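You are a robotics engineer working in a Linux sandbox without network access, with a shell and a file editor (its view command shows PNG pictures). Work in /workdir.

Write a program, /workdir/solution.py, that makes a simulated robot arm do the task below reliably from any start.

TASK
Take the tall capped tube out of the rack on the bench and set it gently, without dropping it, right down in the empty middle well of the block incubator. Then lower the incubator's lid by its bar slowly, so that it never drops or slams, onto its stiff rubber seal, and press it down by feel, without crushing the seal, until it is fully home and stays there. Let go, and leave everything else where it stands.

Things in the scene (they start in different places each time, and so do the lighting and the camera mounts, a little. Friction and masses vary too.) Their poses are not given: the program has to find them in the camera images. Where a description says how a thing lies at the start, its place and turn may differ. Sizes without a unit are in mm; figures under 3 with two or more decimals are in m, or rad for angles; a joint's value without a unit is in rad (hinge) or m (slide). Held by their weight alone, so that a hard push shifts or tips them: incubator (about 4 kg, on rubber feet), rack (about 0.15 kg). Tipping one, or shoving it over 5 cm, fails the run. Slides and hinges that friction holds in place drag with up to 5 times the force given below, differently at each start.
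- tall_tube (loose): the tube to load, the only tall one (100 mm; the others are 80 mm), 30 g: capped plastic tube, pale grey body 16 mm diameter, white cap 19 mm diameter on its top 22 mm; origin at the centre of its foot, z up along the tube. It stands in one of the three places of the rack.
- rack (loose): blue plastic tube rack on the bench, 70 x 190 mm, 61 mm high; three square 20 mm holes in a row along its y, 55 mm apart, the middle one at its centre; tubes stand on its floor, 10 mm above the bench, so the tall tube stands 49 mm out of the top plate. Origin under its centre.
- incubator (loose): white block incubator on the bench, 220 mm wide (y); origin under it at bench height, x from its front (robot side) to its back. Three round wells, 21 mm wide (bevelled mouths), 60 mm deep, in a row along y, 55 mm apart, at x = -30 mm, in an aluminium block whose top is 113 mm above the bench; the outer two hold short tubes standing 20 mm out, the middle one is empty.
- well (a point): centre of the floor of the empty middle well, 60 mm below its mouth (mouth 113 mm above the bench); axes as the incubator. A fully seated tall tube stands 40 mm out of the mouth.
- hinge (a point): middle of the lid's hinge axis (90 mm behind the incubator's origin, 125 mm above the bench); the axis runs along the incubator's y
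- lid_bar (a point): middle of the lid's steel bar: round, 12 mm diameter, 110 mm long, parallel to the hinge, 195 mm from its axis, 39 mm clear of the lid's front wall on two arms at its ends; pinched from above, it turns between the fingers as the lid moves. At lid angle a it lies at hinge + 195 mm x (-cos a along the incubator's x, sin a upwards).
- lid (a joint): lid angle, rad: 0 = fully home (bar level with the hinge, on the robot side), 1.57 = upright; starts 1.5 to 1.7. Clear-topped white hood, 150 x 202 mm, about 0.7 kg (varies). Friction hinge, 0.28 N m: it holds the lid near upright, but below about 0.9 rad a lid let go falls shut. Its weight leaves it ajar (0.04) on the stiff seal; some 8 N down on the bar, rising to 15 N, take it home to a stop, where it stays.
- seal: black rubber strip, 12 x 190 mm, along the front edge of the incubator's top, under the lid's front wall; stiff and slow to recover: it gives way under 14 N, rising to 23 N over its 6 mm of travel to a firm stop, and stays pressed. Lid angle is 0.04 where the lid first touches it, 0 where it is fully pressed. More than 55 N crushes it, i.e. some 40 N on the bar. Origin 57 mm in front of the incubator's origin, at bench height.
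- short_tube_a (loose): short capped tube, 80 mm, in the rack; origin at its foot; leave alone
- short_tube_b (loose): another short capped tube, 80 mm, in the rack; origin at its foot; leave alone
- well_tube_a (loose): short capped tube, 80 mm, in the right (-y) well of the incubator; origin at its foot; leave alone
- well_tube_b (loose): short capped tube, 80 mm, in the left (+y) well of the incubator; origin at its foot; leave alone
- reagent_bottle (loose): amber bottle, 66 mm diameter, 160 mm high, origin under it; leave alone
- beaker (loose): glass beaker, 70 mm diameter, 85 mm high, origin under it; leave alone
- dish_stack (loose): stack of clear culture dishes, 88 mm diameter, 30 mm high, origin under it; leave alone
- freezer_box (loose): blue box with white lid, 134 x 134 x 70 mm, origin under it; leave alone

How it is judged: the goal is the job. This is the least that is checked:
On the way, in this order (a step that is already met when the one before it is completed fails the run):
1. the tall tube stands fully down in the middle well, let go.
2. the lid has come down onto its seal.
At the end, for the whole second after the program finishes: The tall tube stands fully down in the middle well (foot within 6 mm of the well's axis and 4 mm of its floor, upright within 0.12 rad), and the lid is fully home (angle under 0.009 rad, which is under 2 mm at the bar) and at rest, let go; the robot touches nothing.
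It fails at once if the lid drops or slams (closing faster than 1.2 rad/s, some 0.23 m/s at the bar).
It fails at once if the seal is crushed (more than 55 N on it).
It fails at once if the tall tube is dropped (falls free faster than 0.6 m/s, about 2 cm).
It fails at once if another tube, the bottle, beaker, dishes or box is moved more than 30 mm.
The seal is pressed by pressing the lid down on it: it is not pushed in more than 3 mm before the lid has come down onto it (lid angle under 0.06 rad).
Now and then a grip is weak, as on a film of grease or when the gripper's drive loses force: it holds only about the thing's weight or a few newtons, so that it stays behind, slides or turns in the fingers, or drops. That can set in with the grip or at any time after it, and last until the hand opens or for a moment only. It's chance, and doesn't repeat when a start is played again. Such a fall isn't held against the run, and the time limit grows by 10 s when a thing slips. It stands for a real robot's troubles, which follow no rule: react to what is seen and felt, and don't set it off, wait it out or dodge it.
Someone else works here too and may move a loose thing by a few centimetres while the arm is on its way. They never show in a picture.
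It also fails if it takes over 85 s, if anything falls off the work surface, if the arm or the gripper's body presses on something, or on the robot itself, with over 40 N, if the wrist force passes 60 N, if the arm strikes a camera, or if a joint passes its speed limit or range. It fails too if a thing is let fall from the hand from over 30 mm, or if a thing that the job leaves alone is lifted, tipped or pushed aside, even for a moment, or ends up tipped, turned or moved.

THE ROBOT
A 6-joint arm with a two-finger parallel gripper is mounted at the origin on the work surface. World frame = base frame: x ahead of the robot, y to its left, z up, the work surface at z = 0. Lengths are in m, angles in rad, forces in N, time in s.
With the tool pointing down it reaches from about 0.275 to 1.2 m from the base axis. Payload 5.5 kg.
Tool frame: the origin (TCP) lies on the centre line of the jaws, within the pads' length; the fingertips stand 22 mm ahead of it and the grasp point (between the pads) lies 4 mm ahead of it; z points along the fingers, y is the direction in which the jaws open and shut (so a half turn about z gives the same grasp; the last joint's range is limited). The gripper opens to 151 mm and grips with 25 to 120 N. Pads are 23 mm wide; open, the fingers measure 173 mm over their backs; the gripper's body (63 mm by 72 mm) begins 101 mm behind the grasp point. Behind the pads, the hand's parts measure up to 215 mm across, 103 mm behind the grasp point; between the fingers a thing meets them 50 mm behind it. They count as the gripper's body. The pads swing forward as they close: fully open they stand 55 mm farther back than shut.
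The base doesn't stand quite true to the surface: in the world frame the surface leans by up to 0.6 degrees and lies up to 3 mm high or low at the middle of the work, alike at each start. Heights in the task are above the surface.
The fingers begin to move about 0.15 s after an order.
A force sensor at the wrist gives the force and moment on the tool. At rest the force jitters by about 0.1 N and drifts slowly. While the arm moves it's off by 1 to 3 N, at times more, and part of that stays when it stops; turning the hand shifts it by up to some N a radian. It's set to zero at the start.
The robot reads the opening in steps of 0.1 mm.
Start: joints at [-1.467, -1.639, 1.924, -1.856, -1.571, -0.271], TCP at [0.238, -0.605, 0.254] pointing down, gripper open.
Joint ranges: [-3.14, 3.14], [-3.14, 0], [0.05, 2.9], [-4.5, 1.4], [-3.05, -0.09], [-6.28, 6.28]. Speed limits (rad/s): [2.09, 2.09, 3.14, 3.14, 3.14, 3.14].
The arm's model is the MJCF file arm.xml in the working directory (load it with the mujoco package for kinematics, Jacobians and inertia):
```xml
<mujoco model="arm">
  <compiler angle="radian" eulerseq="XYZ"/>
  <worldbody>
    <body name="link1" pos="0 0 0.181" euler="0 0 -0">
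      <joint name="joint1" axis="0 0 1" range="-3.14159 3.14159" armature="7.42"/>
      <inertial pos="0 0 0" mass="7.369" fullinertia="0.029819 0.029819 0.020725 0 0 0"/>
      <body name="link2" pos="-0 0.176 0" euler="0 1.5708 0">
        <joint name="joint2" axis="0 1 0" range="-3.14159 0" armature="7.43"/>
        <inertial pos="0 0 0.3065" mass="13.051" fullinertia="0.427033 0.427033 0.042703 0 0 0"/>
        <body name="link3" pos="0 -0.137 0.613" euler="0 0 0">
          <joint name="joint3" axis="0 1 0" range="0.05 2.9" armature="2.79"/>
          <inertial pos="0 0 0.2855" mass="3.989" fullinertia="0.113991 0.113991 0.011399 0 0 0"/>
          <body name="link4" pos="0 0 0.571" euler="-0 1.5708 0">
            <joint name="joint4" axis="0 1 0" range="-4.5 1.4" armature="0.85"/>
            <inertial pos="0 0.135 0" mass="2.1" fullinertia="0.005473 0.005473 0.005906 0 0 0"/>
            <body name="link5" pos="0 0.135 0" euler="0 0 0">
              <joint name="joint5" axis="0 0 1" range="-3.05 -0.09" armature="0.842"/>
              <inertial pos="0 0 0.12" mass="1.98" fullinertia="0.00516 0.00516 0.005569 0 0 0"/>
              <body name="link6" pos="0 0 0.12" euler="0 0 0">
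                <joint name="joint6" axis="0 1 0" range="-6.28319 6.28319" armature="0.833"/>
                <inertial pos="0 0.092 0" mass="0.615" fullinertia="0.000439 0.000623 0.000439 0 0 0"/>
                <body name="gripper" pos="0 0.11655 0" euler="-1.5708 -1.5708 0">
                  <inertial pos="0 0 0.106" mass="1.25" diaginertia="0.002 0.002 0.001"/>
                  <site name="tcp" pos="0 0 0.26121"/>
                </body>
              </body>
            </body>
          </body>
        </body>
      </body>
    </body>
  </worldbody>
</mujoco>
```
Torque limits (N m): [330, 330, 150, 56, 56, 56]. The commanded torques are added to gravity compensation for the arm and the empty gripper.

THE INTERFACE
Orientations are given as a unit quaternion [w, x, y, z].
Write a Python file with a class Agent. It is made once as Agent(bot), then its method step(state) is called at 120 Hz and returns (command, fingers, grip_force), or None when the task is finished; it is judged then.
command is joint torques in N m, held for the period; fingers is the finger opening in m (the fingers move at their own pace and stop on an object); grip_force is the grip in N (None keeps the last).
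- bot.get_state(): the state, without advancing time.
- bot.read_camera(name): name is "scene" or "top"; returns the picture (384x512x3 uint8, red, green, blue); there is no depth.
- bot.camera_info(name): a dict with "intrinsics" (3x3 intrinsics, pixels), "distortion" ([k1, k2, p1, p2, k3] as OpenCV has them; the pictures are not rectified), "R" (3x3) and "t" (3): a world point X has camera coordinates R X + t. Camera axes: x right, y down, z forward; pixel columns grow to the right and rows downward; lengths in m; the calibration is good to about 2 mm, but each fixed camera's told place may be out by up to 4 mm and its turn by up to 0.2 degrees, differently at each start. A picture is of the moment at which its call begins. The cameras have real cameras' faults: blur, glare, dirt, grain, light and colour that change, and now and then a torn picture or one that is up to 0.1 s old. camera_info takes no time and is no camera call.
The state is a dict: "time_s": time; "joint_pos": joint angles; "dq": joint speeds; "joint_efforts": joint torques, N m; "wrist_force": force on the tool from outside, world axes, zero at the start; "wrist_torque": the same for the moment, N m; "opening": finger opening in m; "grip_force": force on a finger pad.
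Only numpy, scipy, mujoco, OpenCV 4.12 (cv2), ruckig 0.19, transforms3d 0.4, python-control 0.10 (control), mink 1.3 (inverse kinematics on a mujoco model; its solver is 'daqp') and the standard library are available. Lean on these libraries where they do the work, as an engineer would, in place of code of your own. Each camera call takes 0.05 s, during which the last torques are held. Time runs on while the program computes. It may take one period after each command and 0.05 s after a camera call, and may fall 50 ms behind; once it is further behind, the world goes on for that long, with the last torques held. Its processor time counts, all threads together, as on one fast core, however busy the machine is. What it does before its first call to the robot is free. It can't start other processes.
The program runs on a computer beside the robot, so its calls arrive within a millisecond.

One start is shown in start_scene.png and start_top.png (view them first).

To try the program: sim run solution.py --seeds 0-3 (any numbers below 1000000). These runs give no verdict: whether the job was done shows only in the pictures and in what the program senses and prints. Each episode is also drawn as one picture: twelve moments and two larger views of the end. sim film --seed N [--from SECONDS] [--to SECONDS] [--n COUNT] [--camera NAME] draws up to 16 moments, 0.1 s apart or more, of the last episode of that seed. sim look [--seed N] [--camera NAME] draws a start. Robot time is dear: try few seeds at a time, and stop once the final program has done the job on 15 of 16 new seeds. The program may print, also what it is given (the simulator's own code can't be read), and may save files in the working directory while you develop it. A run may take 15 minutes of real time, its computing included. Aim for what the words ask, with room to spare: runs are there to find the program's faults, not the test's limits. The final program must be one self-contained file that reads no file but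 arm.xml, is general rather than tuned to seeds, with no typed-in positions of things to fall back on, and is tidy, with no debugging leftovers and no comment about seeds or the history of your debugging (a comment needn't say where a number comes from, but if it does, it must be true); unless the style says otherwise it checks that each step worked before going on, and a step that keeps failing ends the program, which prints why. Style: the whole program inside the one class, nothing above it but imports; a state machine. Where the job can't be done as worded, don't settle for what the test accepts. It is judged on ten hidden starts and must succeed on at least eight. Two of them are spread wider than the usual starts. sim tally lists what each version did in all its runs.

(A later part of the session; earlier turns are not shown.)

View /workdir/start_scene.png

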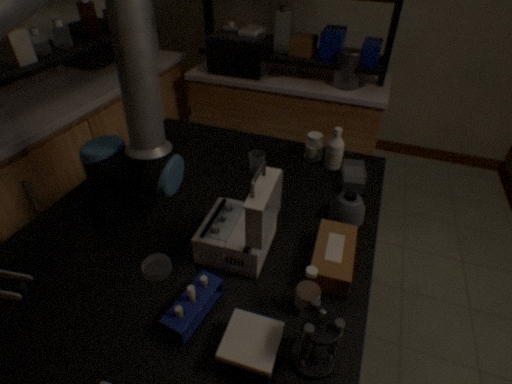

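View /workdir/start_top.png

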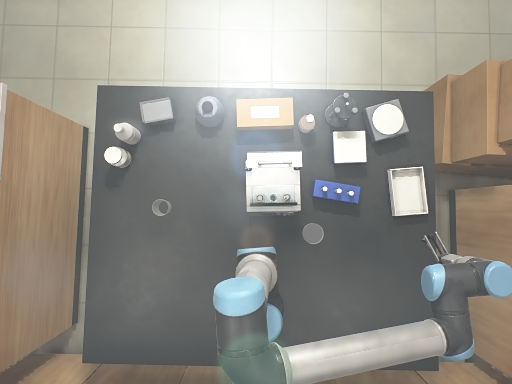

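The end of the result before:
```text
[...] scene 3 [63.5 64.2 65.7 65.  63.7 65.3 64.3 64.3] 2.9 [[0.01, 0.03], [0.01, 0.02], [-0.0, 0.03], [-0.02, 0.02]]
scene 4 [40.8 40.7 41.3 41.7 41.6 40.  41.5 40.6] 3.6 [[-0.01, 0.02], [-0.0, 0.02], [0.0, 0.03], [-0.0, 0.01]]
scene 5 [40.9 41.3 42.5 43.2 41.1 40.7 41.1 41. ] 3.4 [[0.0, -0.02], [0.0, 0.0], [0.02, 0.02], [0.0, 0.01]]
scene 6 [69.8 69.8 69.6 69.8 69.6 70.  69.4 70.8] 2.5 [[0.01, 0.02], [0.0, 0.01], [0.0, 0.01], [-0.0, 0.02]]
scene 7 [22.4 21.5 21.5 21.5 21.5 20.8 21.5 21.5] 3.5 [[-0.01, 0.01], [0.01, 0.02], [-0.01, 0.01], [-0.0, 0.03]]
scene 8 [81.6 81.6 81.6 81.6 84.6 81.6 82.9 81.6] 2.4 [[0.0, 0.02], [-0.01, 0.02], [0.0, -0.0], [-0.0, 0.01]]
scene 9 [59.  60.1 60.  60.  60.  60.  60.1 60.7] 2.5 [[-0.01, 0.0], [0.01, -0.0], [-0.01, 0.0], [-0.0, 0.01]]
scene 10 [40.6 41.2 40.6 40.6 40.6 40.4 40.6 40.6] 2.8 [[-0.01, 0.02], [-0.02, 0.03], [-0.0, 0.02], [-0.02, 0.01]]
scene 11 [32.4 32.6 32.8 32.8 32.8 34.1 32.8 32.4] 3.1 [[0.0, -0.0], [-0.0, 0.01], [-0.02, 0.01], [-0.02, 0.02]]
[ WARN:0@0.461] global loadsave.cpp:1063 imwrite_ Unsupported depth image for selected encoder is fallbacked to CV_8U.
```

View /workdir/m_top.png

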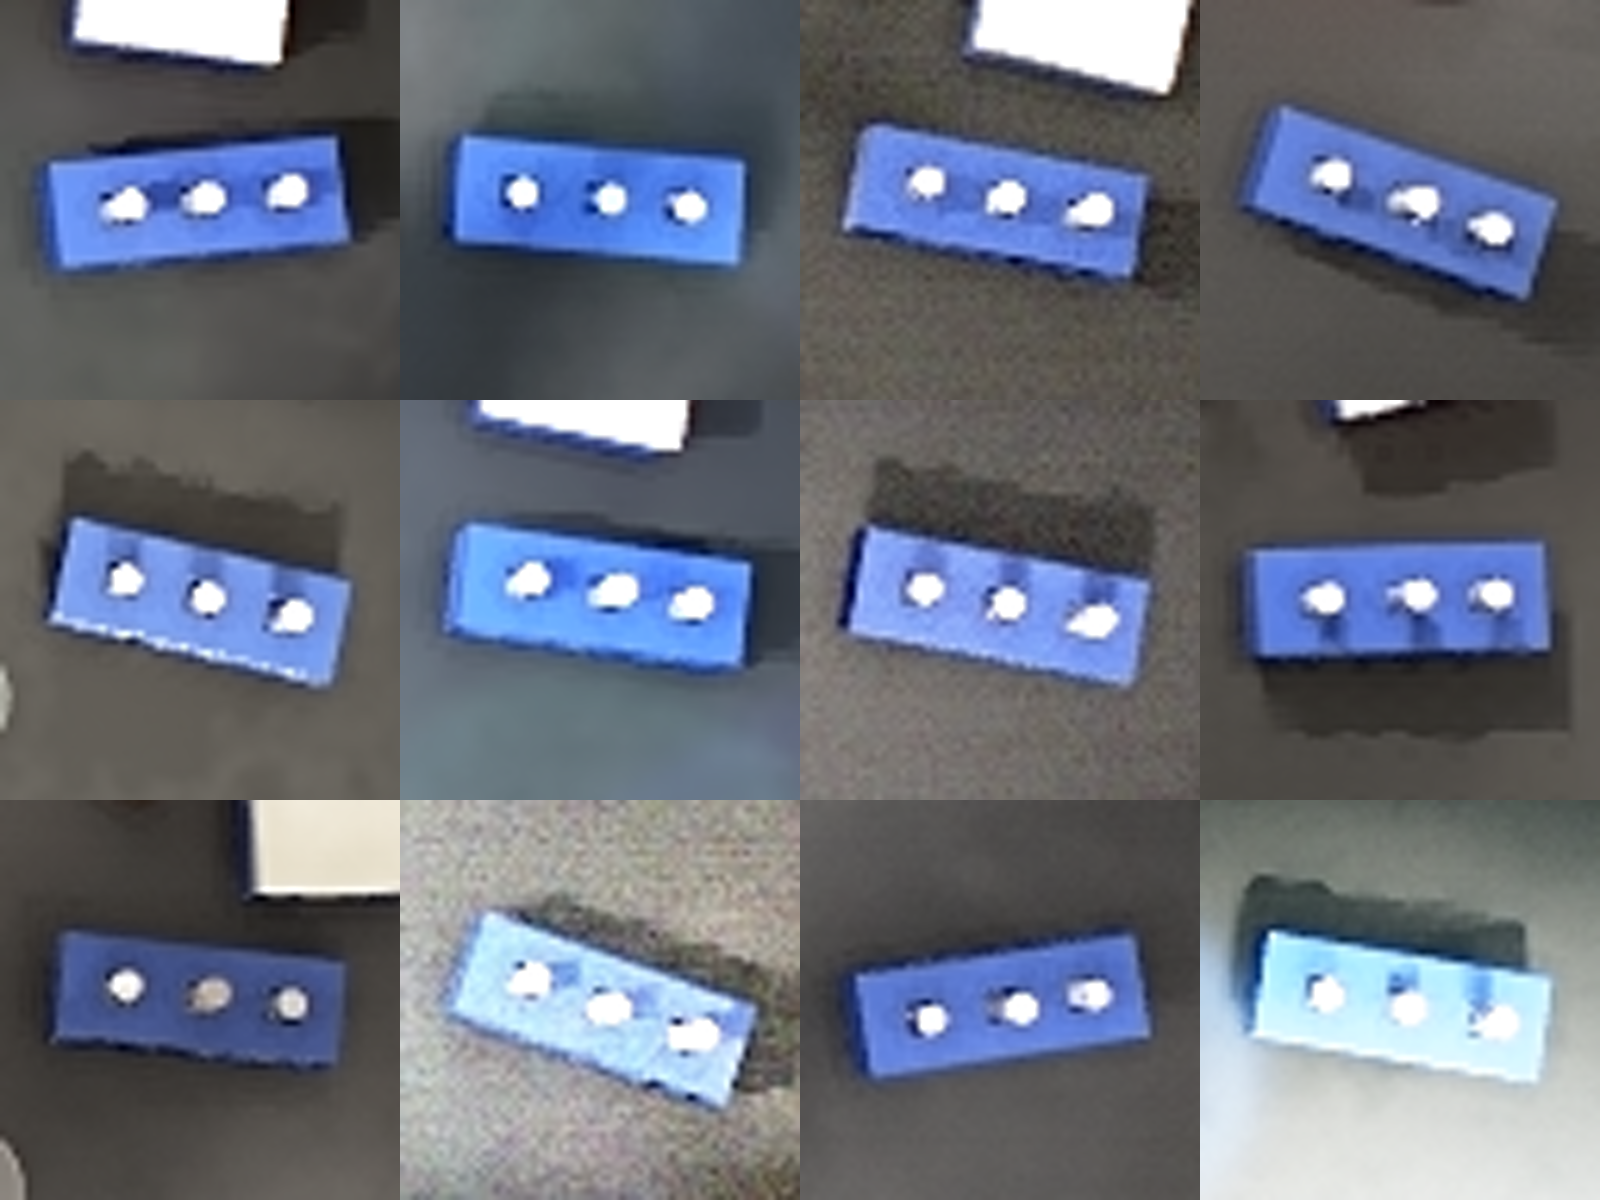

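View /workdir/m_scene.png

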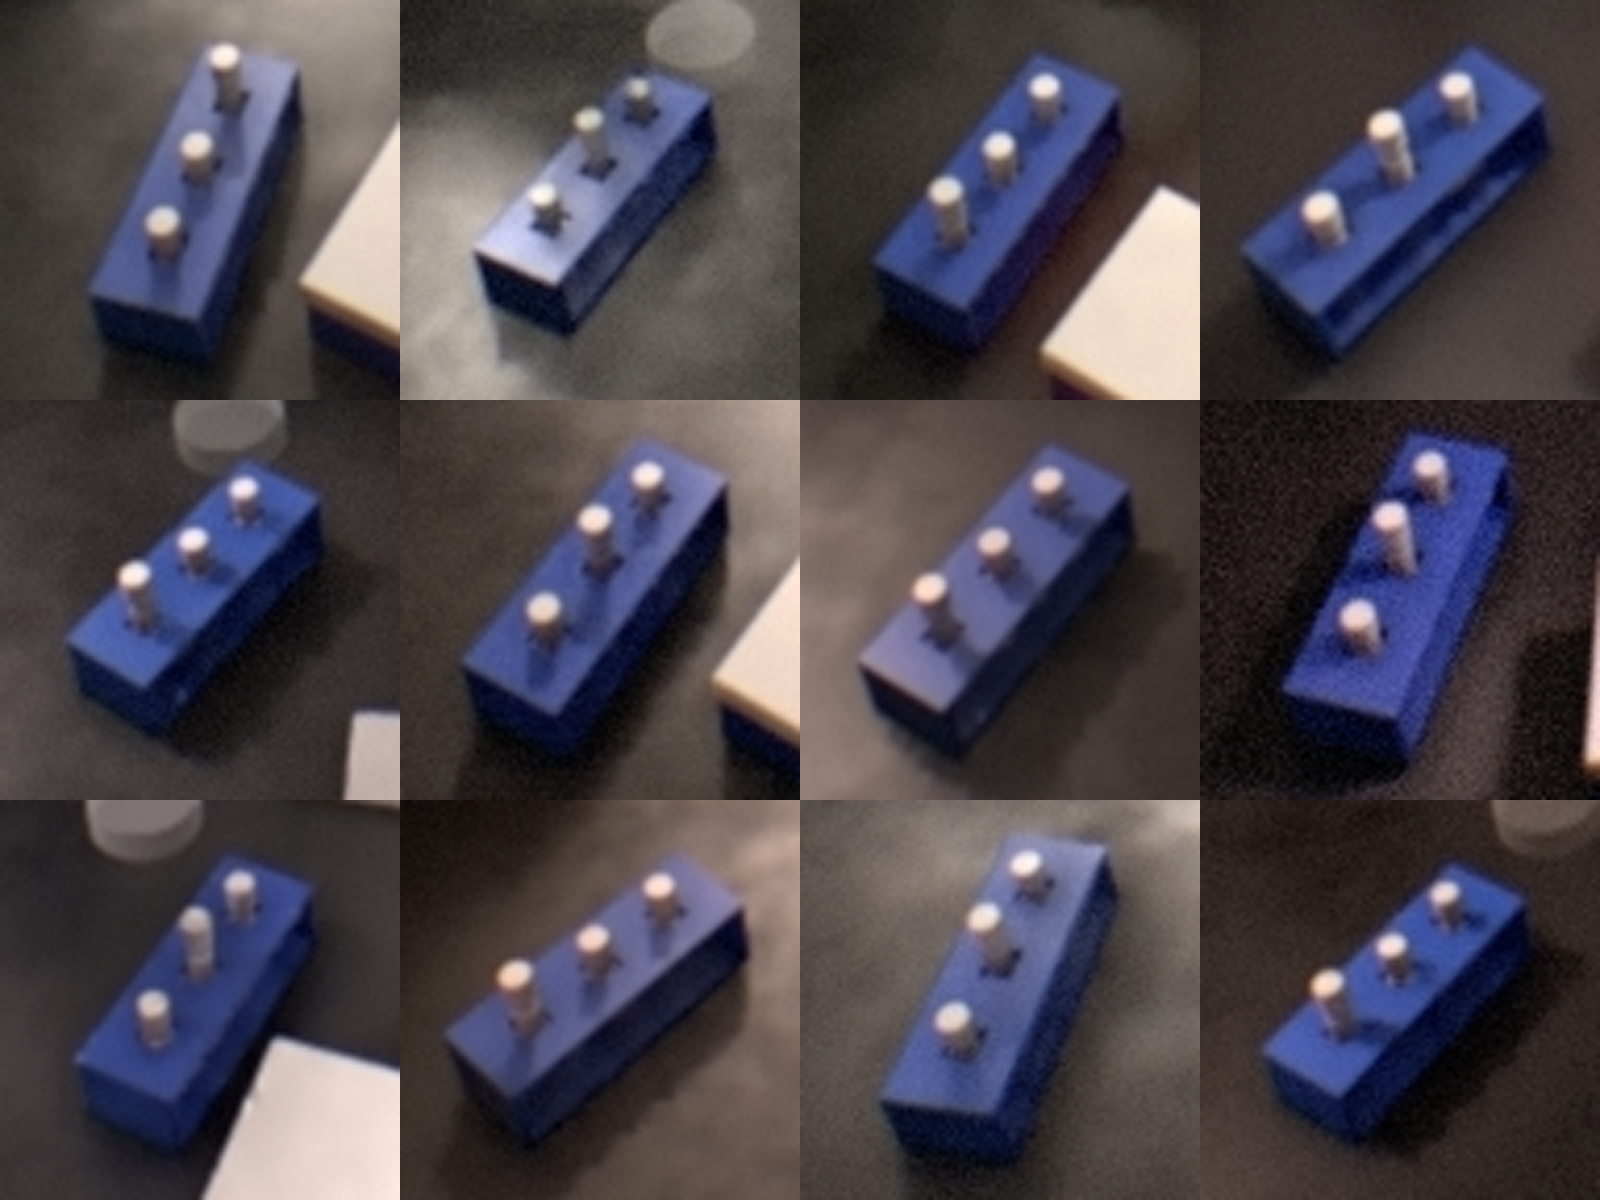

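```bash
cd /workdir; cat > proto.py <<'E'
import pickle,numpy as np,cv2,time
from scipy.optimize import minimize
def proj(c,P):
    X=P@c['R'].T+c['t']; x=X[...,:2]/X[...,2:]; r=(x*x).sum(-1,keepdims=True); k=c['distortion']; K=c['intrinsics']
    return x*(1+r*(k[0]+r*k[1]))*np.diag(K)[:2]+K[:2,2]
def samp(im,uv): return cv2.remap(im,uv.astype(np.float32),None,cv2.INTER_LINEAR,borderMode=cv2.BORDER_REPLICATE)
def rz(a): c,s=np.cos(a),np.sin(a); return np.array([[c,-s,0],[s,c,0],[0,0,1]])
def coarse(c,im,z,paint,yaws,half):
    d=.004
    X,Y=np.meshgrid(np.arange(.1,1,d),np.arange(-.75,.75,d),indexing='ij')
    o=samp(im,proj(c,np.dstack([X,Y,X*0+z])))
    n=int(half/d); g=np.arange(-n*3-1,n*3+2)*d/3; U,V=np.meshgrid(g,g,indexing='ij'); best=(-1,)
    for a in yaws:
        T=cv2.resize(paint(np.cos(a)*U+np.sin(a)*V,-np.sin(a)*U+np.cos(a)*V).astype('f'),(2*n+1,)*2,interpolation=cv2.INTER_AREA)
        r=cv2.matchTemplate(o,T,cv2.TM_CCORR)/np.abs(T).sum(); _,m,_,(j,i)=cv2.minMaxLoc(r)
        if m>best[0]: best=(m,X[i+n,j+n],Y[i+n,j+n],a)
    return best
def load(i):
    info,im=pickle.load(open(f'data/s{i}.pkl','rb')); return info,{c:np.mean(im[c][:5],0).astype('f') for c in im}
def seal(u,v): return (abs(v)<.095)*((abs(u)<.018)*1.-3*(abs(u)<.006))
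def rack(u,v): return 2.*((abs(u)<.035)&(abs(v)<.095))-((abs(u)<.057)&(abs(v)<.117))
if __name__=='__main__':
  A=[];B=[];C=[];P=[]
  for i in range(12):
    info,im=load(i); t=time.time()
    g=im['top'].mean(2); cl=cv2.morphologyEx(g,cv2.MORPH_CLOSE,np.ones((7,7)))
    s=coarse(info['top'],g-cl,.12,seal,np.arange(-.8,.8,.04),.1)
    b=im['top'][...,2]-im['top'][...,0]
    r=coarse(info['top'],b,.061,rack,np.arange(-1.57,1.57,.08),.13)
    print(i,np.round(s,3),np.round(r,3),time.time()-t)
    R=rz(s[3]); o=np.array([s[1],s[2],0])+R@[.057,0,0]; P.append((o[0],o[1],s[3],*r[1:]))
    g=np.arange(-.15,.2,.0005); U,V=np.meshgrid(g,g)
    A.append(samp(im['top'],proj(info['top'],np.dstack([U,V,U*0+.112])@R.T+o)))
    B.append(samp(im['scene'],proj(info['scene'],np.dstack([U,V,U*0+.112])@R.T+o)))
    C.append(samp(im['scene'],proj(info['scene'],np.dstack([U,U*0-.11,.18-V])@R.T+o)))
  np.save('P.npy',P)
  cv2.imwrite('m.png',np.hstack([np.mean(A,0),np.mean(B,0)*1.8,np.mean(C,0)*1.8])[...,::-1].clip(0,255).astype('uint8'))
E
python proto.py
```

View /workdir/m.png

```text
0 [36.23   0.46   0.134 -0.12 ] [37.439  0.524 -0.314  0.11 ] 0.08803892135620117
1 [39.417  0.396  0.266  0.2  ] [39.623  0.396 -0.21  -0.13 ] 0.08241939544677734
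2 [75.203  0.516  0.15  -0.08 ] [43.508  0.552 -0.266 -0.21 ] 0.08427548408508301
3 [70.574  0.432  0.15   0.08 ] [37.23   0.448 -0.374 -0.29 ] 0.08280706405639648
4 [71.296  0.428  0.198 -0.12 ] [41.835  0.452 -0.218 -0.21 ] 0.08184623718261719
5 [23.576  0.484  0.274 -0.04 ] [33.002  0.524 -0.326 -0.13 ] 0.0789945125579834
6 [64.973  0.476  0.094  0.   ] [39.763  0.456 -0.33  -0.21 ] 0.07977604866027832
7 [ 6.9732e+01  4.5600e-01  9.8000e-02 -4.0000e-02] [ 4.4183e+01  4.9600e-01 -3.5000e-01  3.0000e-02] 0.07876133918762207
8 [67.277  0.52   0.098  0.16 ] [25.735  0.54  -0.246 -0.05 ] 0.08189940452575684
9 [16.533  0.524  0.082 -0.04 ] [16.081  0.432 -0.294 -0.37 ] 0.08258700370788574
10 [ 7.0678e+01  4.8000e-01 -3.0000e-02 -8.0000e-02] [39.847  0.388 -0.378  0.19 ] 0.07648444175720215
11 [37.461  0.476  0.038 -0.12 ] [ 8.967  0.312  0.026 -1.57 ] 0.08016371726989746
```

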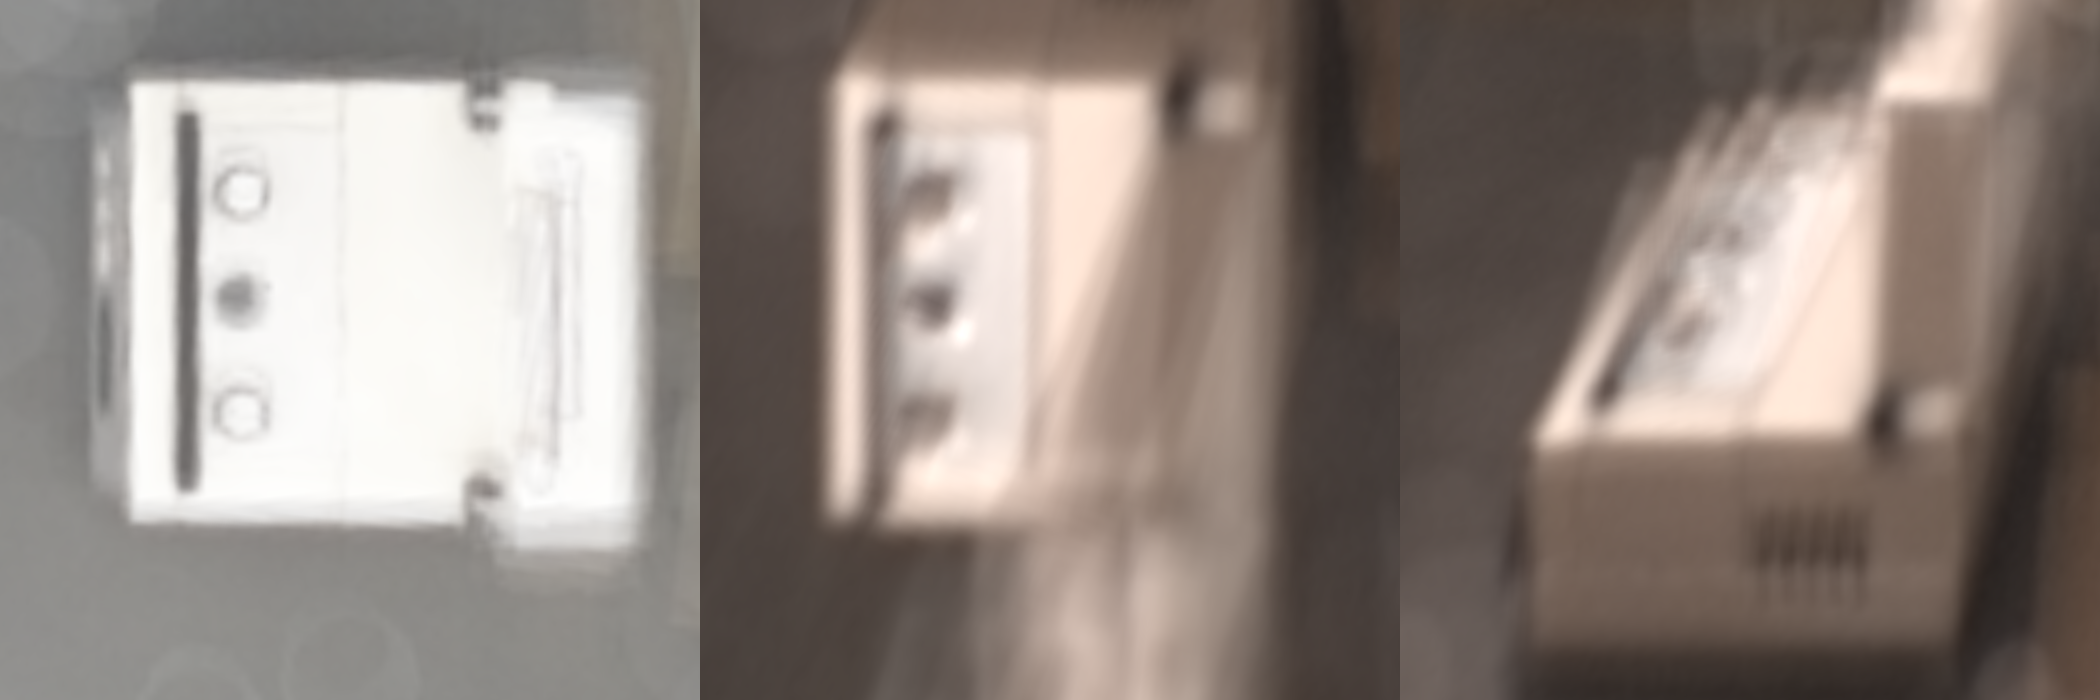

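```bash
cd /workdir; cat > proto2.py <<'E'
from proto import *
def edges_inc(d):
    xf,xb,zt,zs,zb,l0,l1,lf=d
    E=[((xf,-.11,zt),(xf,.11,zt)),((xf,-.11,zt),(.075,-.11,zt)),((xf,.11,zt),(-.02,.11,zt)),
       ((xf,-.11,zb),(xb,-.11,zb)),((xf,-.11,zb),(xf,-.11,zt)),((xb,-.11,zb),(xb,-.11,zt)),
       ((-.063,-.095,zs),(-.063,.095,zs)),((-.051,-.095,zt),(-.051,.095,zt))]
    return E
def edges_lid(d,a):
    xf,xb,zt,zs,zb,l0,l1,lf=d
    def L(r,y,h): return (.09-r*np.cos(a)+h*np.sin(a),y,.125+r*np.sin(a)+h*np.cos(a))
    w=.101
    return [(L(.02,-w,l0),L(lf,-w,l0)),(L(.0,-w,l1),L(lf,-w,l1)),(L(lf,-w,l0),L(lf,-w,l1)),(L(lf,-w,l1),L(lf,w,l1)),(L(lf,w,l0+.02),L(lf,w,l1)),(L(.03,w,l1),L(lf,w,l1)),(L(lf,-w,l0),L(lf,-.03,l0))]
P=np.load('P.npy'); D=[]
for i in range(12):
    info,im=load(i); g=cv2.GaussianBlur(cv2.resize(im['scene'].mean(2),None,fx=3,fy=3,interpolation=cv2.INTER_CUBIC),(0,0),1.5)
    gx,gy=cv2.Sobel(g,-1,1,0),cv2.Sobel(g,-1,0,1); D.append((info['scene'],gx,gy,im['scene']))
from scipy.ndimage import map_coordinates as mc
def uvs(i,p,d):
    E=np.array(edges_inc(d)+edges_lid(d,p[3]))@rz(p[2]).T+[p[0],p[1],0]; return proj(D[i][0],E)
def score(i,p,d):
    u=uvs(i,p,d)*3+1; t=np.linspace(.08,.92,16)[:,None]; dd=u[:,1]-u[:,0]; q=u[:,None,0]+dd[:,None]*t; l=np.linalg.norm(dd,axis=1)
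    gx=mc(D[i][1],[q[...,1],q[...,0]],order=1).mean(1);gy=mc(D[i][2],[q[...,1],q[...,0]],order=1).mean(1)
    return -(np.sqrt(abs(gx*dd[:,1]-gy*dd[:,0]))).sum()
d=np.array([-.085,.13,.112,.124,.008,-.006,.048,.15]); ps=[]
rng=np.random.default_rng(0); S=np.array([.004,.004,.02,.05])
def nm(f,x,s): return minimize(f,x,method='Nelder-Mead',options=dict(initial_simplex=np.vstack([x,x+np.diag(s)]),xatol=1e-4,fatol=1e-2))
for i in range(12):
    ps.append(min((nm(lambda p:score(i,p,d),np.r_[P[i,:3],1.6]+S*rng.normal(size=4),S) for k in range(12)),key=lambda r:r.fun).x)
for it in range(6):
    d=nm(lambda d:sum(score(i,ps[i],d) for i in range(12)),d,np.ones(8)*.003).x
    ps=[nm(lambda p:score(i,p,d),ps[i],S/2).x for i in range(12)]
    print(np.round(d*1000,1))
T=[]
for i in range(12):
    print(i,np.round((ps[i][:3]-P[i,:3])*1000,1),ps[i][3].round(3))
    u=uvs(i,ps[i],d); c=(u.mean((0,1))-60).astype(int); a=D[i][3][c[1]:c[1]+120,c[0]:c[0]+120,::-1]; a=cv2.resize(a/a.max()*255,(480,480),interpolation=cv2.INTER_CUBIC).clip(0,255).astype('uint8')
    for e in ((u-c+.5)*4-.5)*16: cv2.line(a,tuple(e[0].astype(int)),tuple(e[1].astype(int)),(0,255,0),1,cv2.LINE_AA,4)
    T.append(a)
cv2.imwrite('m.png',np.vstack([np.hstack(T[j*4:j*4+4]) for j in range(3)]))
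E
python proto2.py
```

View /workdir/m.png

```text
[-84.5 128.2 113.1 119.2   8.4  -5.3  47.7 149.8]
[-83.9 127.9 113.4 118.5   9.   -5.2  47.8 150. ]
[-83.6 127.9 113.6 118.1   9.4  -5.   48.  150.2]
[-83.4 128.1 113.8 118.    9.7  -4.9  48.1 150.4]
[-83.3 128.2 114.  117.9   9.9  -4.8  48.2 150.6]
[-83.2 124.3 114.2 117.9  10.2  -4.6  48.4 150.8]
0 [-6.2 -0.7 12.2] 1.611
1 [ 3.5 -9.1 14. ] 1.595
2 [-5.6 -3.7 -7.9] 1.492
3 [ 2.3 -4.  -8.7] 1.594
4 [-0.7 -0.1 29.7] 1.577
5 [-1.8 -8.5 15.1] 1.473
6 [ 3.1 -0.7 10.3] 1.544
7 [  3.8  -2.3 -13.4] 1.568
8 [ 10.5 -21.8 -13.2] 1.536
9 [-6.4  1.4  0.3] 1.577
10 [ 4.  -0.1 15.1] 1.594
11 [  2.2 -13.   16.4] 1.504
```

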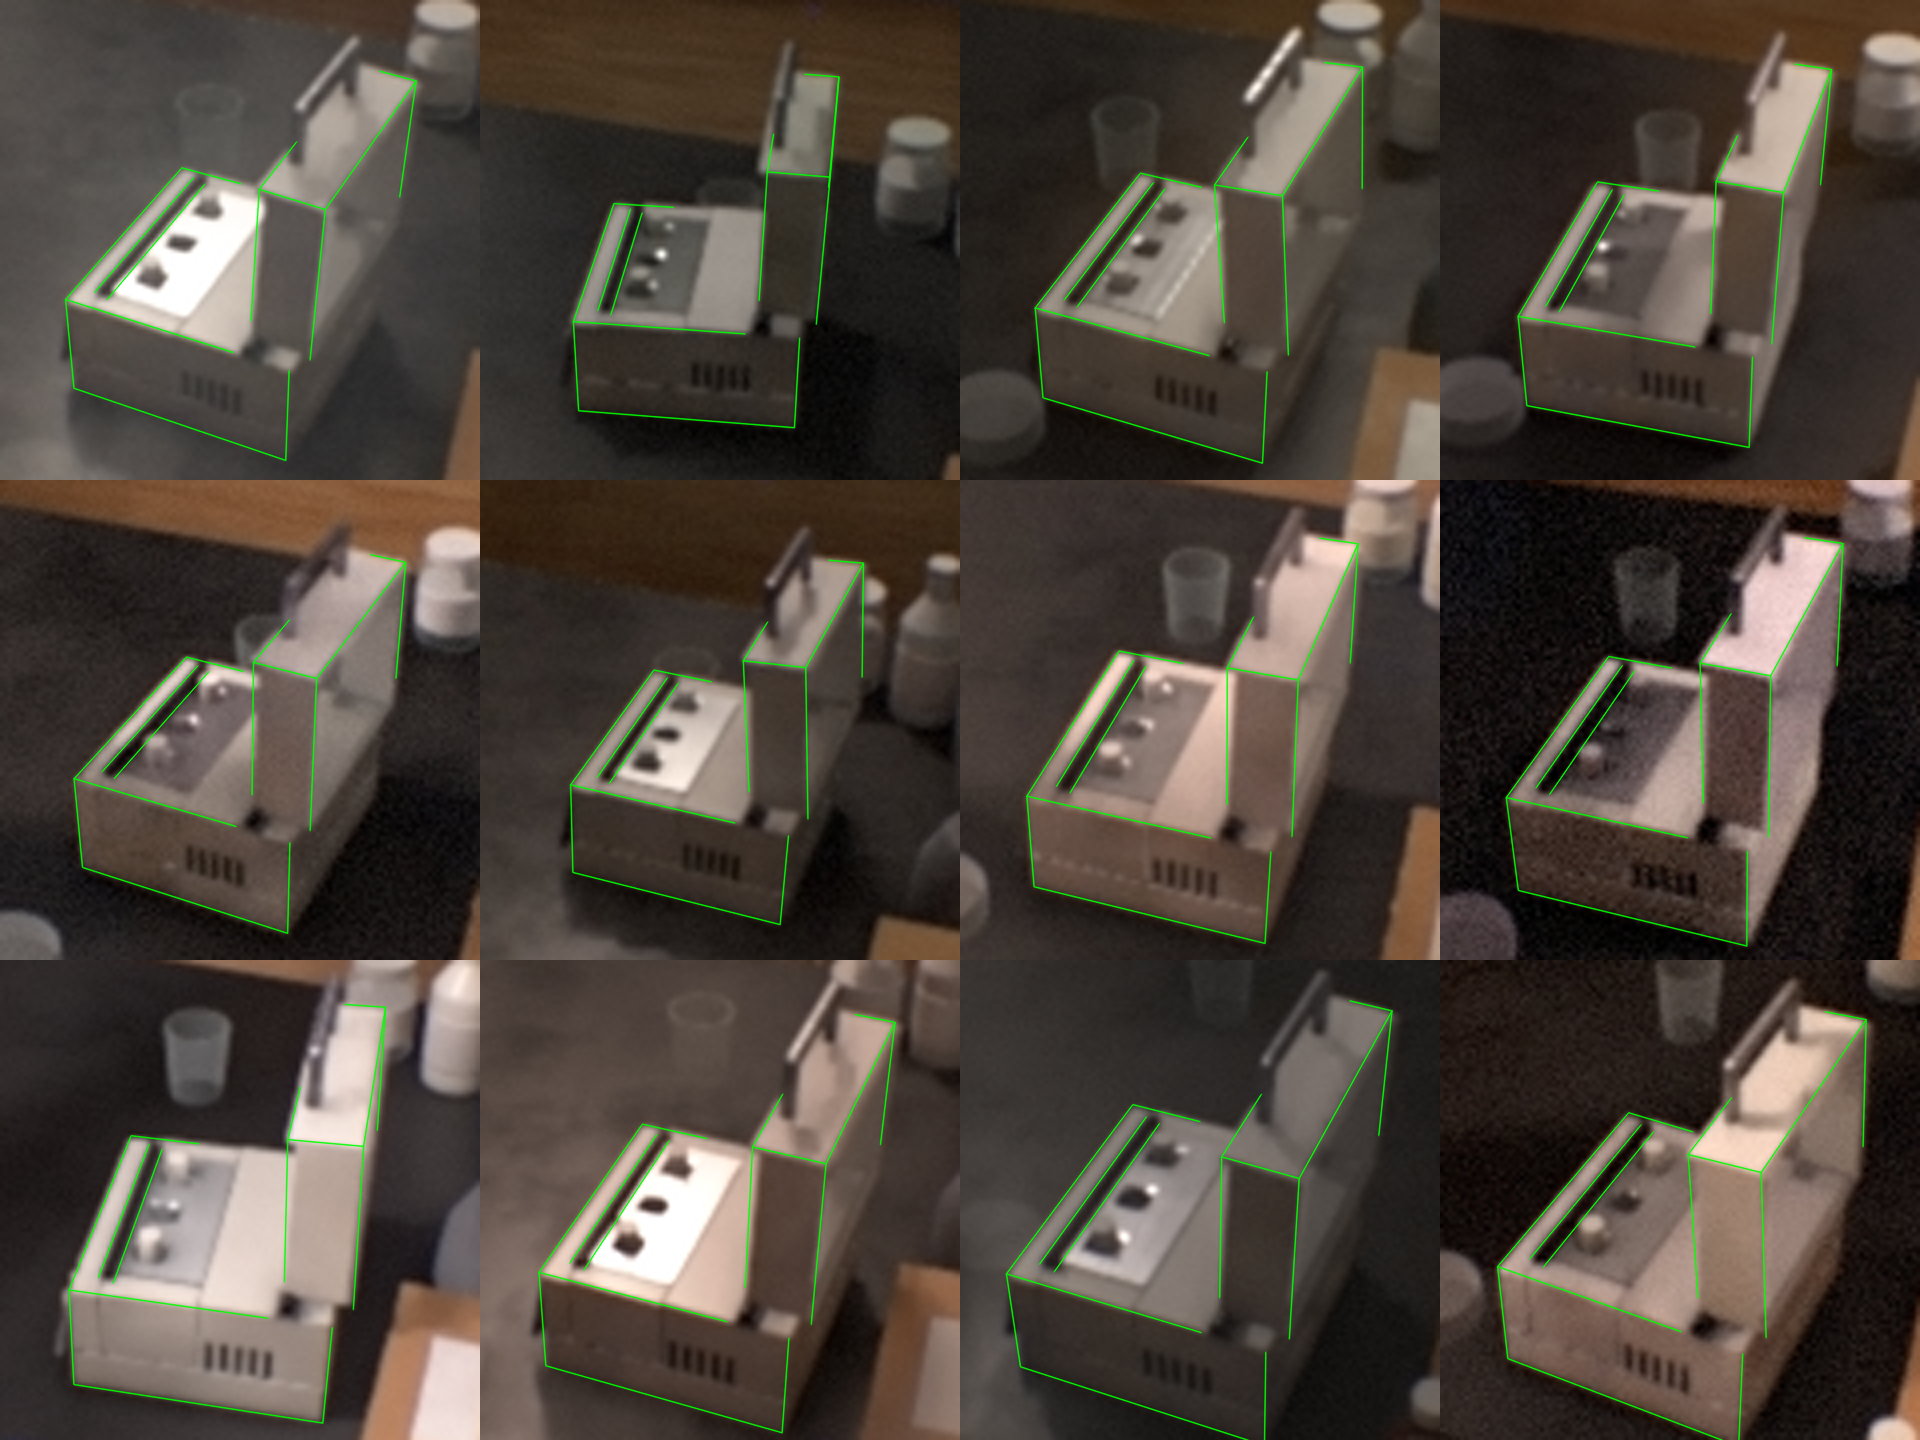

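```bash
cd /workdir; cat > exp1.py <<'E'
import numpy as np, pickle, mujoco
from ruckig import Ruckig, InputParameter, OutputParameter, Result, Trajectory
from scipy.spatial.transform import Rotation
class Agent:
    def __init__(s, bot):
        s.m=mujoco.MjModel.from_xml_path('arm.xml'); s.m.opt.gravity[:]=0; s.d=mujoco.MjData(s.m)
        s.bot=bot; st=bot.get_state(); s.q=st['joint_pos'].copy(); p,R,J=s.fk(s.q)
        s.ref=np.r_[p,np.arctan2(R[1,0],R[0,0])]; print(s.ref,R); s.v=np.zeros(4); s.a=np.zeros(4); s.I=np.zeros(6); s.f=.05; s.g=s.run(); s.log=[]; s.pics=[]; s.dqr=np.zeros(6)
    def fk(s,q):
        s.d.qpos[:]=q; mujoco.mj_kinematics(s.m,s.d); mujoco.mj_comPos(s.m,s.d); J=np.zeros((6,6)); mujoco.mj_jacSite(s.m,s.d,J[:3],J[3:],0)
        return s.d.site_xpos[0].copy(), s.d.site_xmat[0].reshape(3,3).copy(), J
    def move(s,goal,v=.4):
        i=InputParameter(4); i.current_position=s.ref; i.target_position=goal; i.max_velocity=[v]*3+[1.5]; i.max_acceleration=[1.2]*3+[4]; i.max_jerk=[6]*3+[20]
        T=Trajectory(4); Ruckig(4).calculate(i,T); t0=s.t
        while s.t-t0<T.duration+.01:
            s.ref,s.v,s.a=map(np.array,T.at_time(min(s.t-t0,T.duration))); yield
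    def wait(s,d):
        t0=s.t
        while s.t<t0+d: yield
    def snap(s):
        yield from s.wait(.5); o={}
        for c in ('scene','top'):
            o[c]=[]
            for k in range(2):
                o[c].append(s.bot.read_camera(c)); yield; yield; yield
        s.pics.append((s.fk(s.st['joint_pos'])[:2],s.st['opening'],o))
    def run(s):
        y0=s.ref[3]; b=np.round(y0/np.pi)*np.pi
        yield from s.move([.42,-.4,.2,b]); yield from s.snap()
        yield from s.move([.42,-.4,.2,b+1.57]); yield from s.snap()
        s.f=0; yield from s.wait(.4); yield from s.snap()
        yield from s.move([.42,-.4,.2,b]); yield from s.snap()
        yield from s.move([.42,-.4,.18,b],.015)
        yield from s.move([.43,-.4,.18,b],.01)
        yield from s.move([.43,-.39,.18,b],.01)
        yield from s.move([.40,.1,.22,b]); yield from s.snap()
        pickle.dump((s.log,s.pics,{c:s.bot.camera_info(c) for c in ('scene','top')}),open('data/exp1.pkl','wb'))
    def step(s,st):
        s.st=st; s.t=st['time_s']
        try: next(s.g)
        except StopIteration: return None
        st=s.bot.get_state()
        Rd=Rotation.from_euler('xz',[np.pi,s.ref[3]]).as_matrix()
        for k in range(2):
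            p,R,J=s.fk(s.q); s.q+=np.linalg.solve(J,np.r_[s.ref[:3]-p,Rotation.from_matrix(Rd@R.T).as_rotvec()])
        dq=np.linalg.solve(J,np.r_[s.v[:3],0,0,s.v[3]]); ddq=(dq-s.dqr)*120; s.dqr=dq
        e=s.q-st['joint_pos']; w=25
        s.I+=e/120
        s.d.qpos[:]=st['joint_pos']; s.d.qvel[:]=dq; s.d.qacc[:]=ddq+w*w*(e+5*s.I)+1.7*w*(dq-st['dq']); mujoco.mj_inverse(s.m,s.d); tau=s.d.qfrc_inverse.copy()
        s.log.append(np.r_[s.t,s.ref[:3]-s.fk(st['joint_pos'])[0],st['wrist_force'],st['opening'],e,dq,tau,st['dq']])
        return tau,s.f,40
E
sim run exp1.py --seeds 4; cat > plot.py <<'E'
import numpy as np,cv2
def plot(t,series,fn='m.png',W=1600,H=220):
    out=[]
    for name,Y in series:
        Y=np.array(Y).reshape(len(t),-1); a=np.full((H,W,3),255,'uint8'); lo,hi=Y.min(),Y.max()+1e-9
        X=(t-t[0])/(t[-1]-t[0])*(W-1)
        for k in range(int(np.ceil(t[0])),int(t[-1])+1):
            x=int((k-t[0])/(t[-1]-t[0])*(W-1)); cv2.line(a,(x,0),(x,H),(225,)*3); cv2.putText(a,str(k),(x,H-3),0,.4,(0,0,0))
        y0=int((hi)/(hi-lo)*(H-10)+5); cv2.line(a,(0,y0),(W,y0),(180,)*3)
        for y,c in zip(Y.T,[(0,0,255),(0,160,0),(255,0,0),(0,160,255),(200,0,200),(160,160,0)]):
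            cv2.polylines(a,[np.c_[X,(hi-y)/(hi-lo)*(H-10)+5].astype('i4')],False,c,1,cv2.LINE_AA)
        cv2.putText(a,f'{name} [{lo:.3g},{hi:.3g}]',(5,15),0,.55,(0,0,0)); a[-1]=0; out.append(a)
    cv2.imwrite(fn,np.vstack(out))
E
cat > v1.py <<'E'
from proto import *; from plot import plot
L,pics,info=pickle.load(open('data/exp1.pkl','rb')); L=np.array(L)
plot(L[:,0],[('err mm',L[:,1:4]*1e3),('F',L[:,4:7]),('open',L[:,7]),('e mrad',L[:,8:14]*1e3),('dq',L[:,14:20]),('tau',L[:,20:23]),('tau',L[:,23:26])],'p.png')
rows=[]
for c in ('scene','top'):
    T=[]
    for (p,R),o,im in pics:
        u=proj(info[c],p); x,y=u.astype(int)-[50,65 if c=='scene' else 50]; a=np.mean(im[c],0)[y:y+100,x:x+100,::-1]; a=cv2.resize((a/a.max())**.7*255,(400,400),interpolation=cv2.INTER_CUBIC).clip(0,255).astype('uint8')
        cv2.circle(a,tuple(((u-[x,y]+.5)*4).astype(int)),2,(0,255,0)); T.append(a)
    rows.append(np.hstack(T))
cv2.imwrite('m.png',np.vstack(rows))
E
python v1.py
```

View /workdir/m.png

View /workdir/p.png

```text
seed 4: ran (15.77 s)
  peaks (forces smoothed over 0.04 s; joint_speed as a share of its limit): {'wrist_N': 2.52, 'joint_speed': 0.48}
  printed:
    [ 0.2378894  -0.6042911   0.25310445 -1.1959949 ] [[ 3.66087293e-01 -9.30580498e-01 -1.76459154e-04]
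     [-9.30579173e-01 -3.66087080e-01  1.62847811e-03]
     [-1.58002938e-03 -4.31955927e-04 -9.99998658e-01]]
seed 4 drawn, picture: /workdir/pics/film_13_4.png
1 run
```

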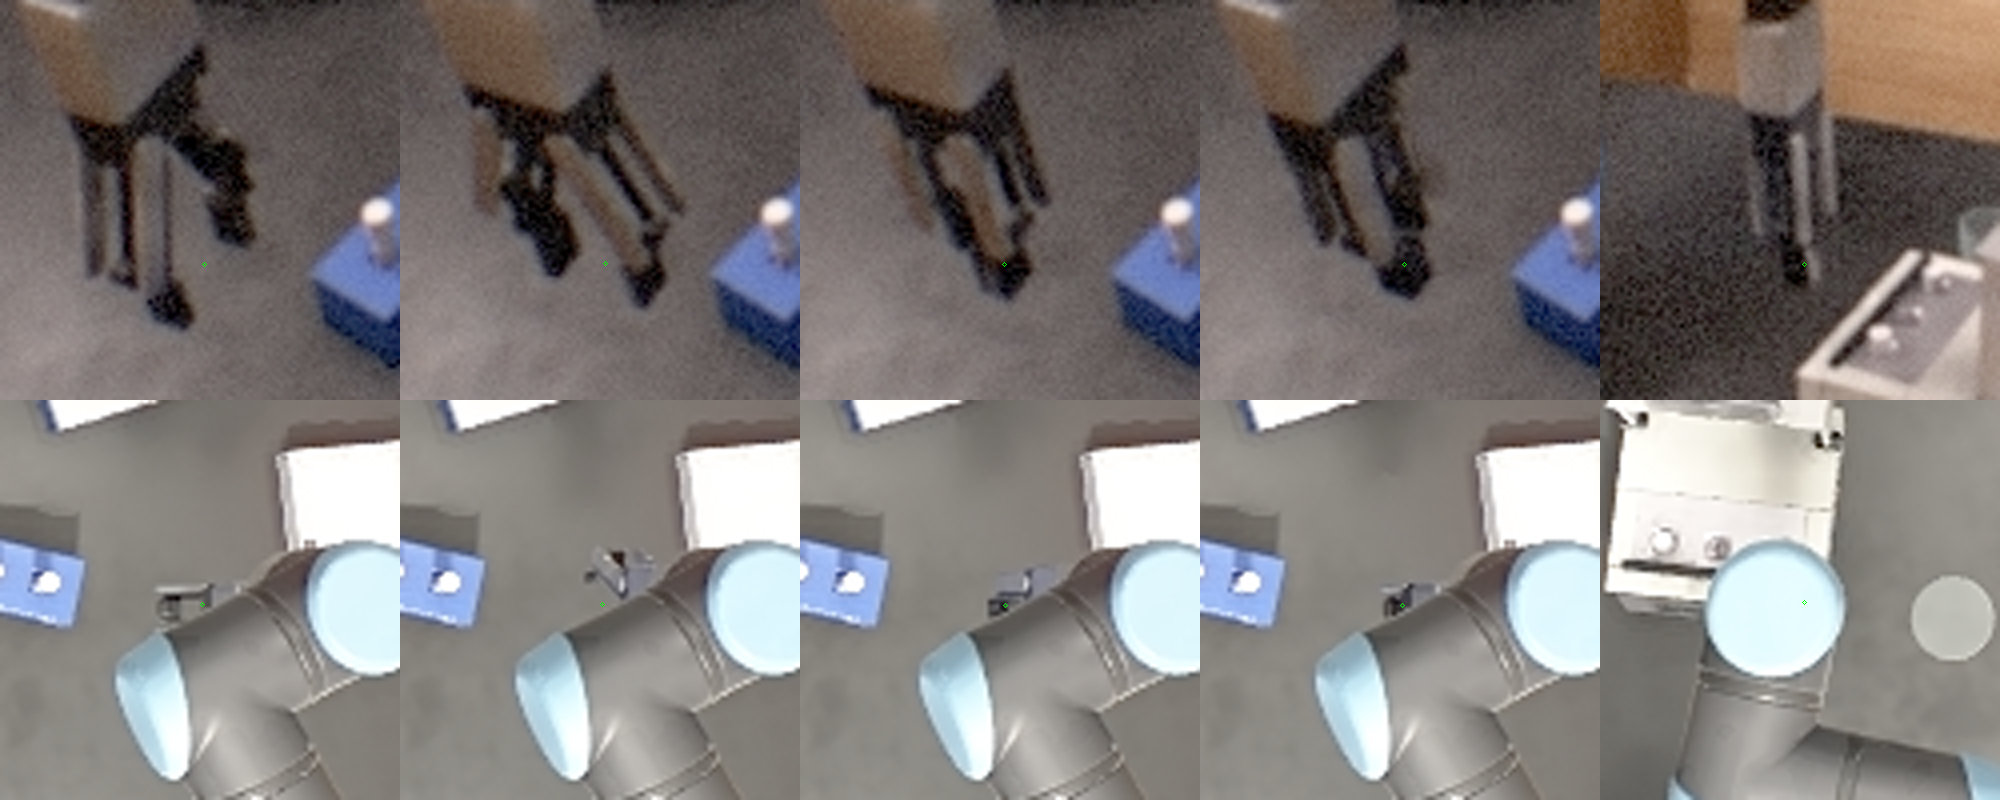

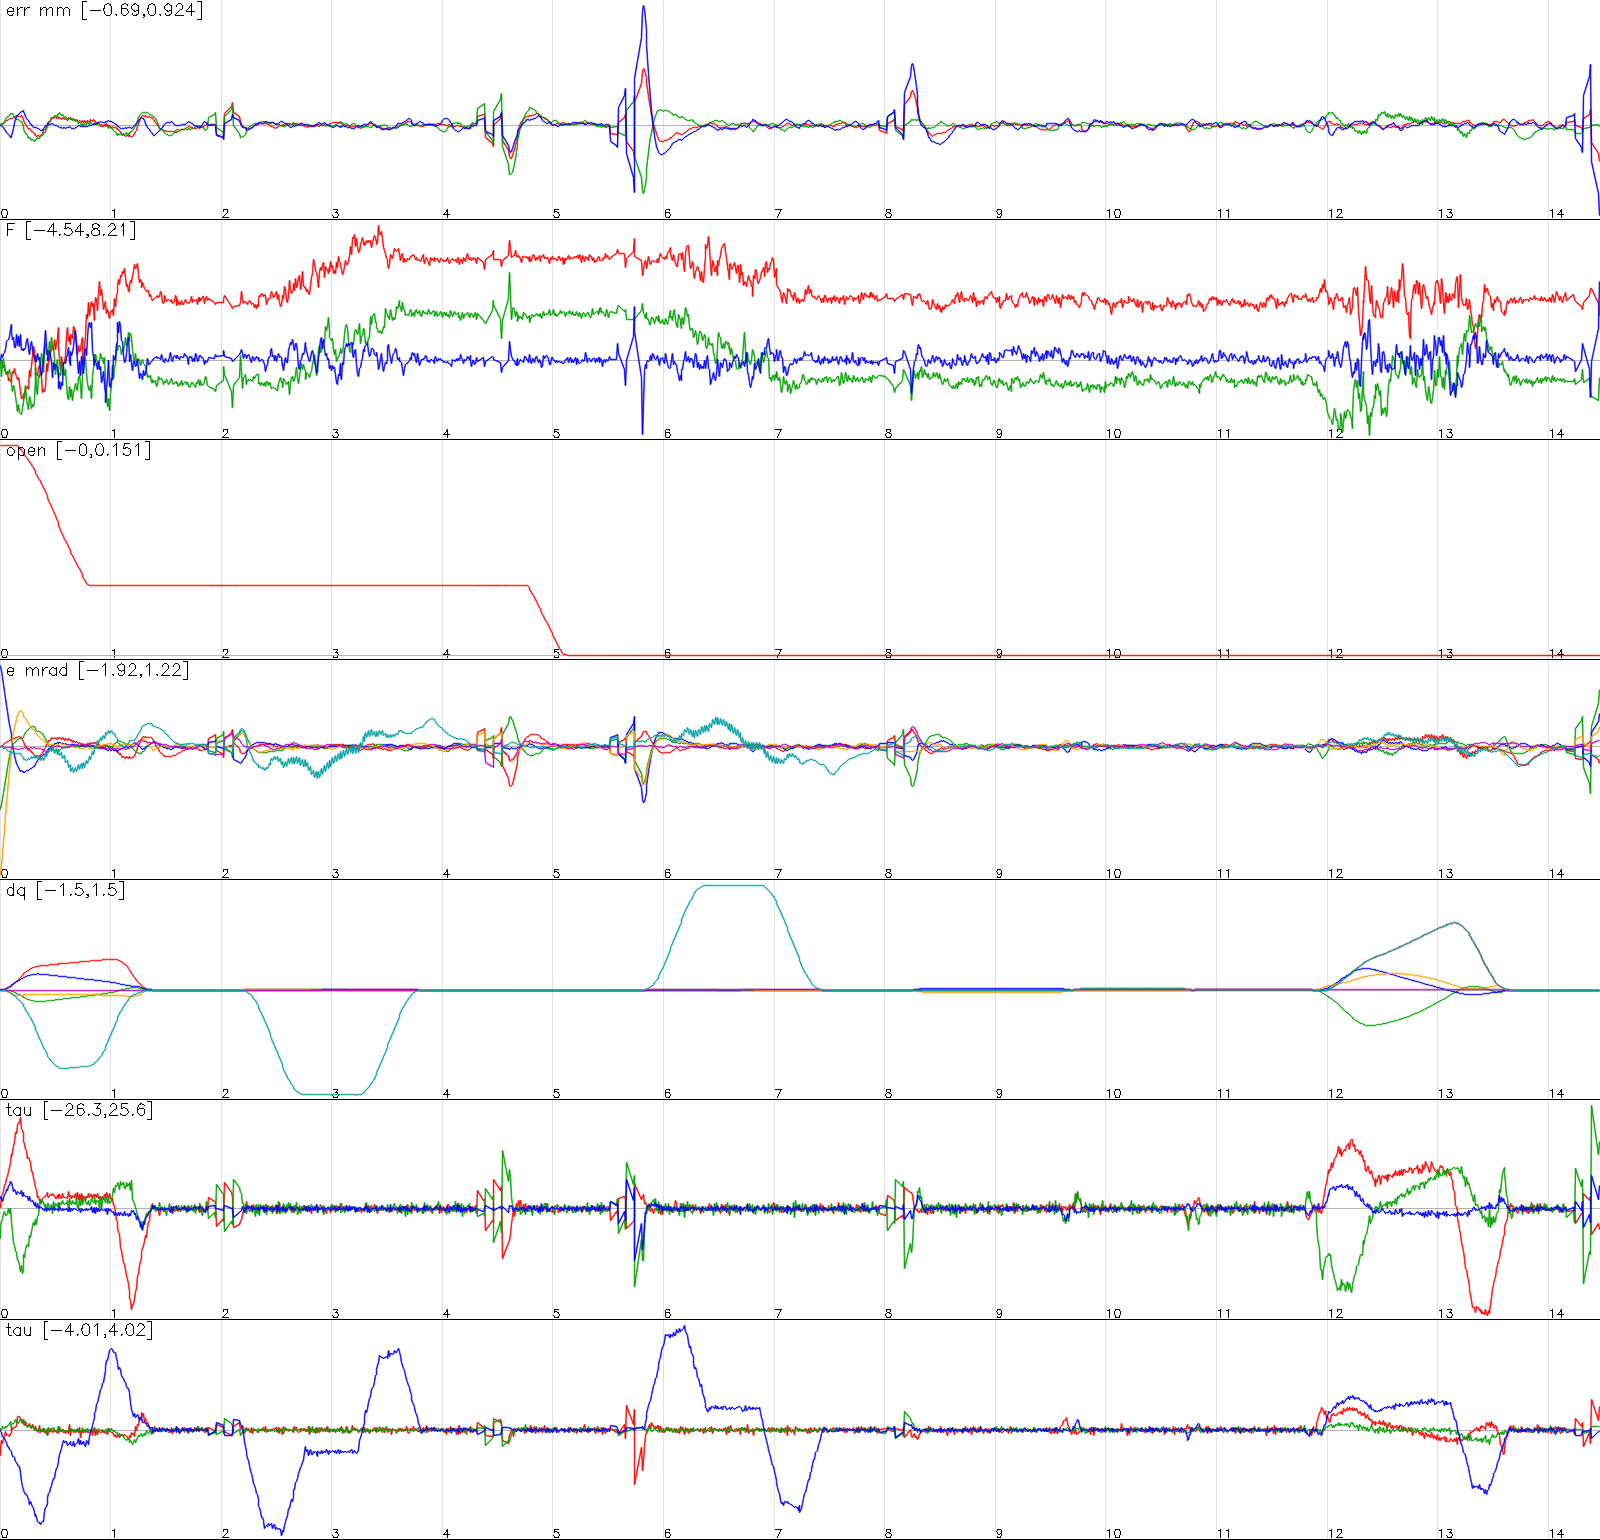

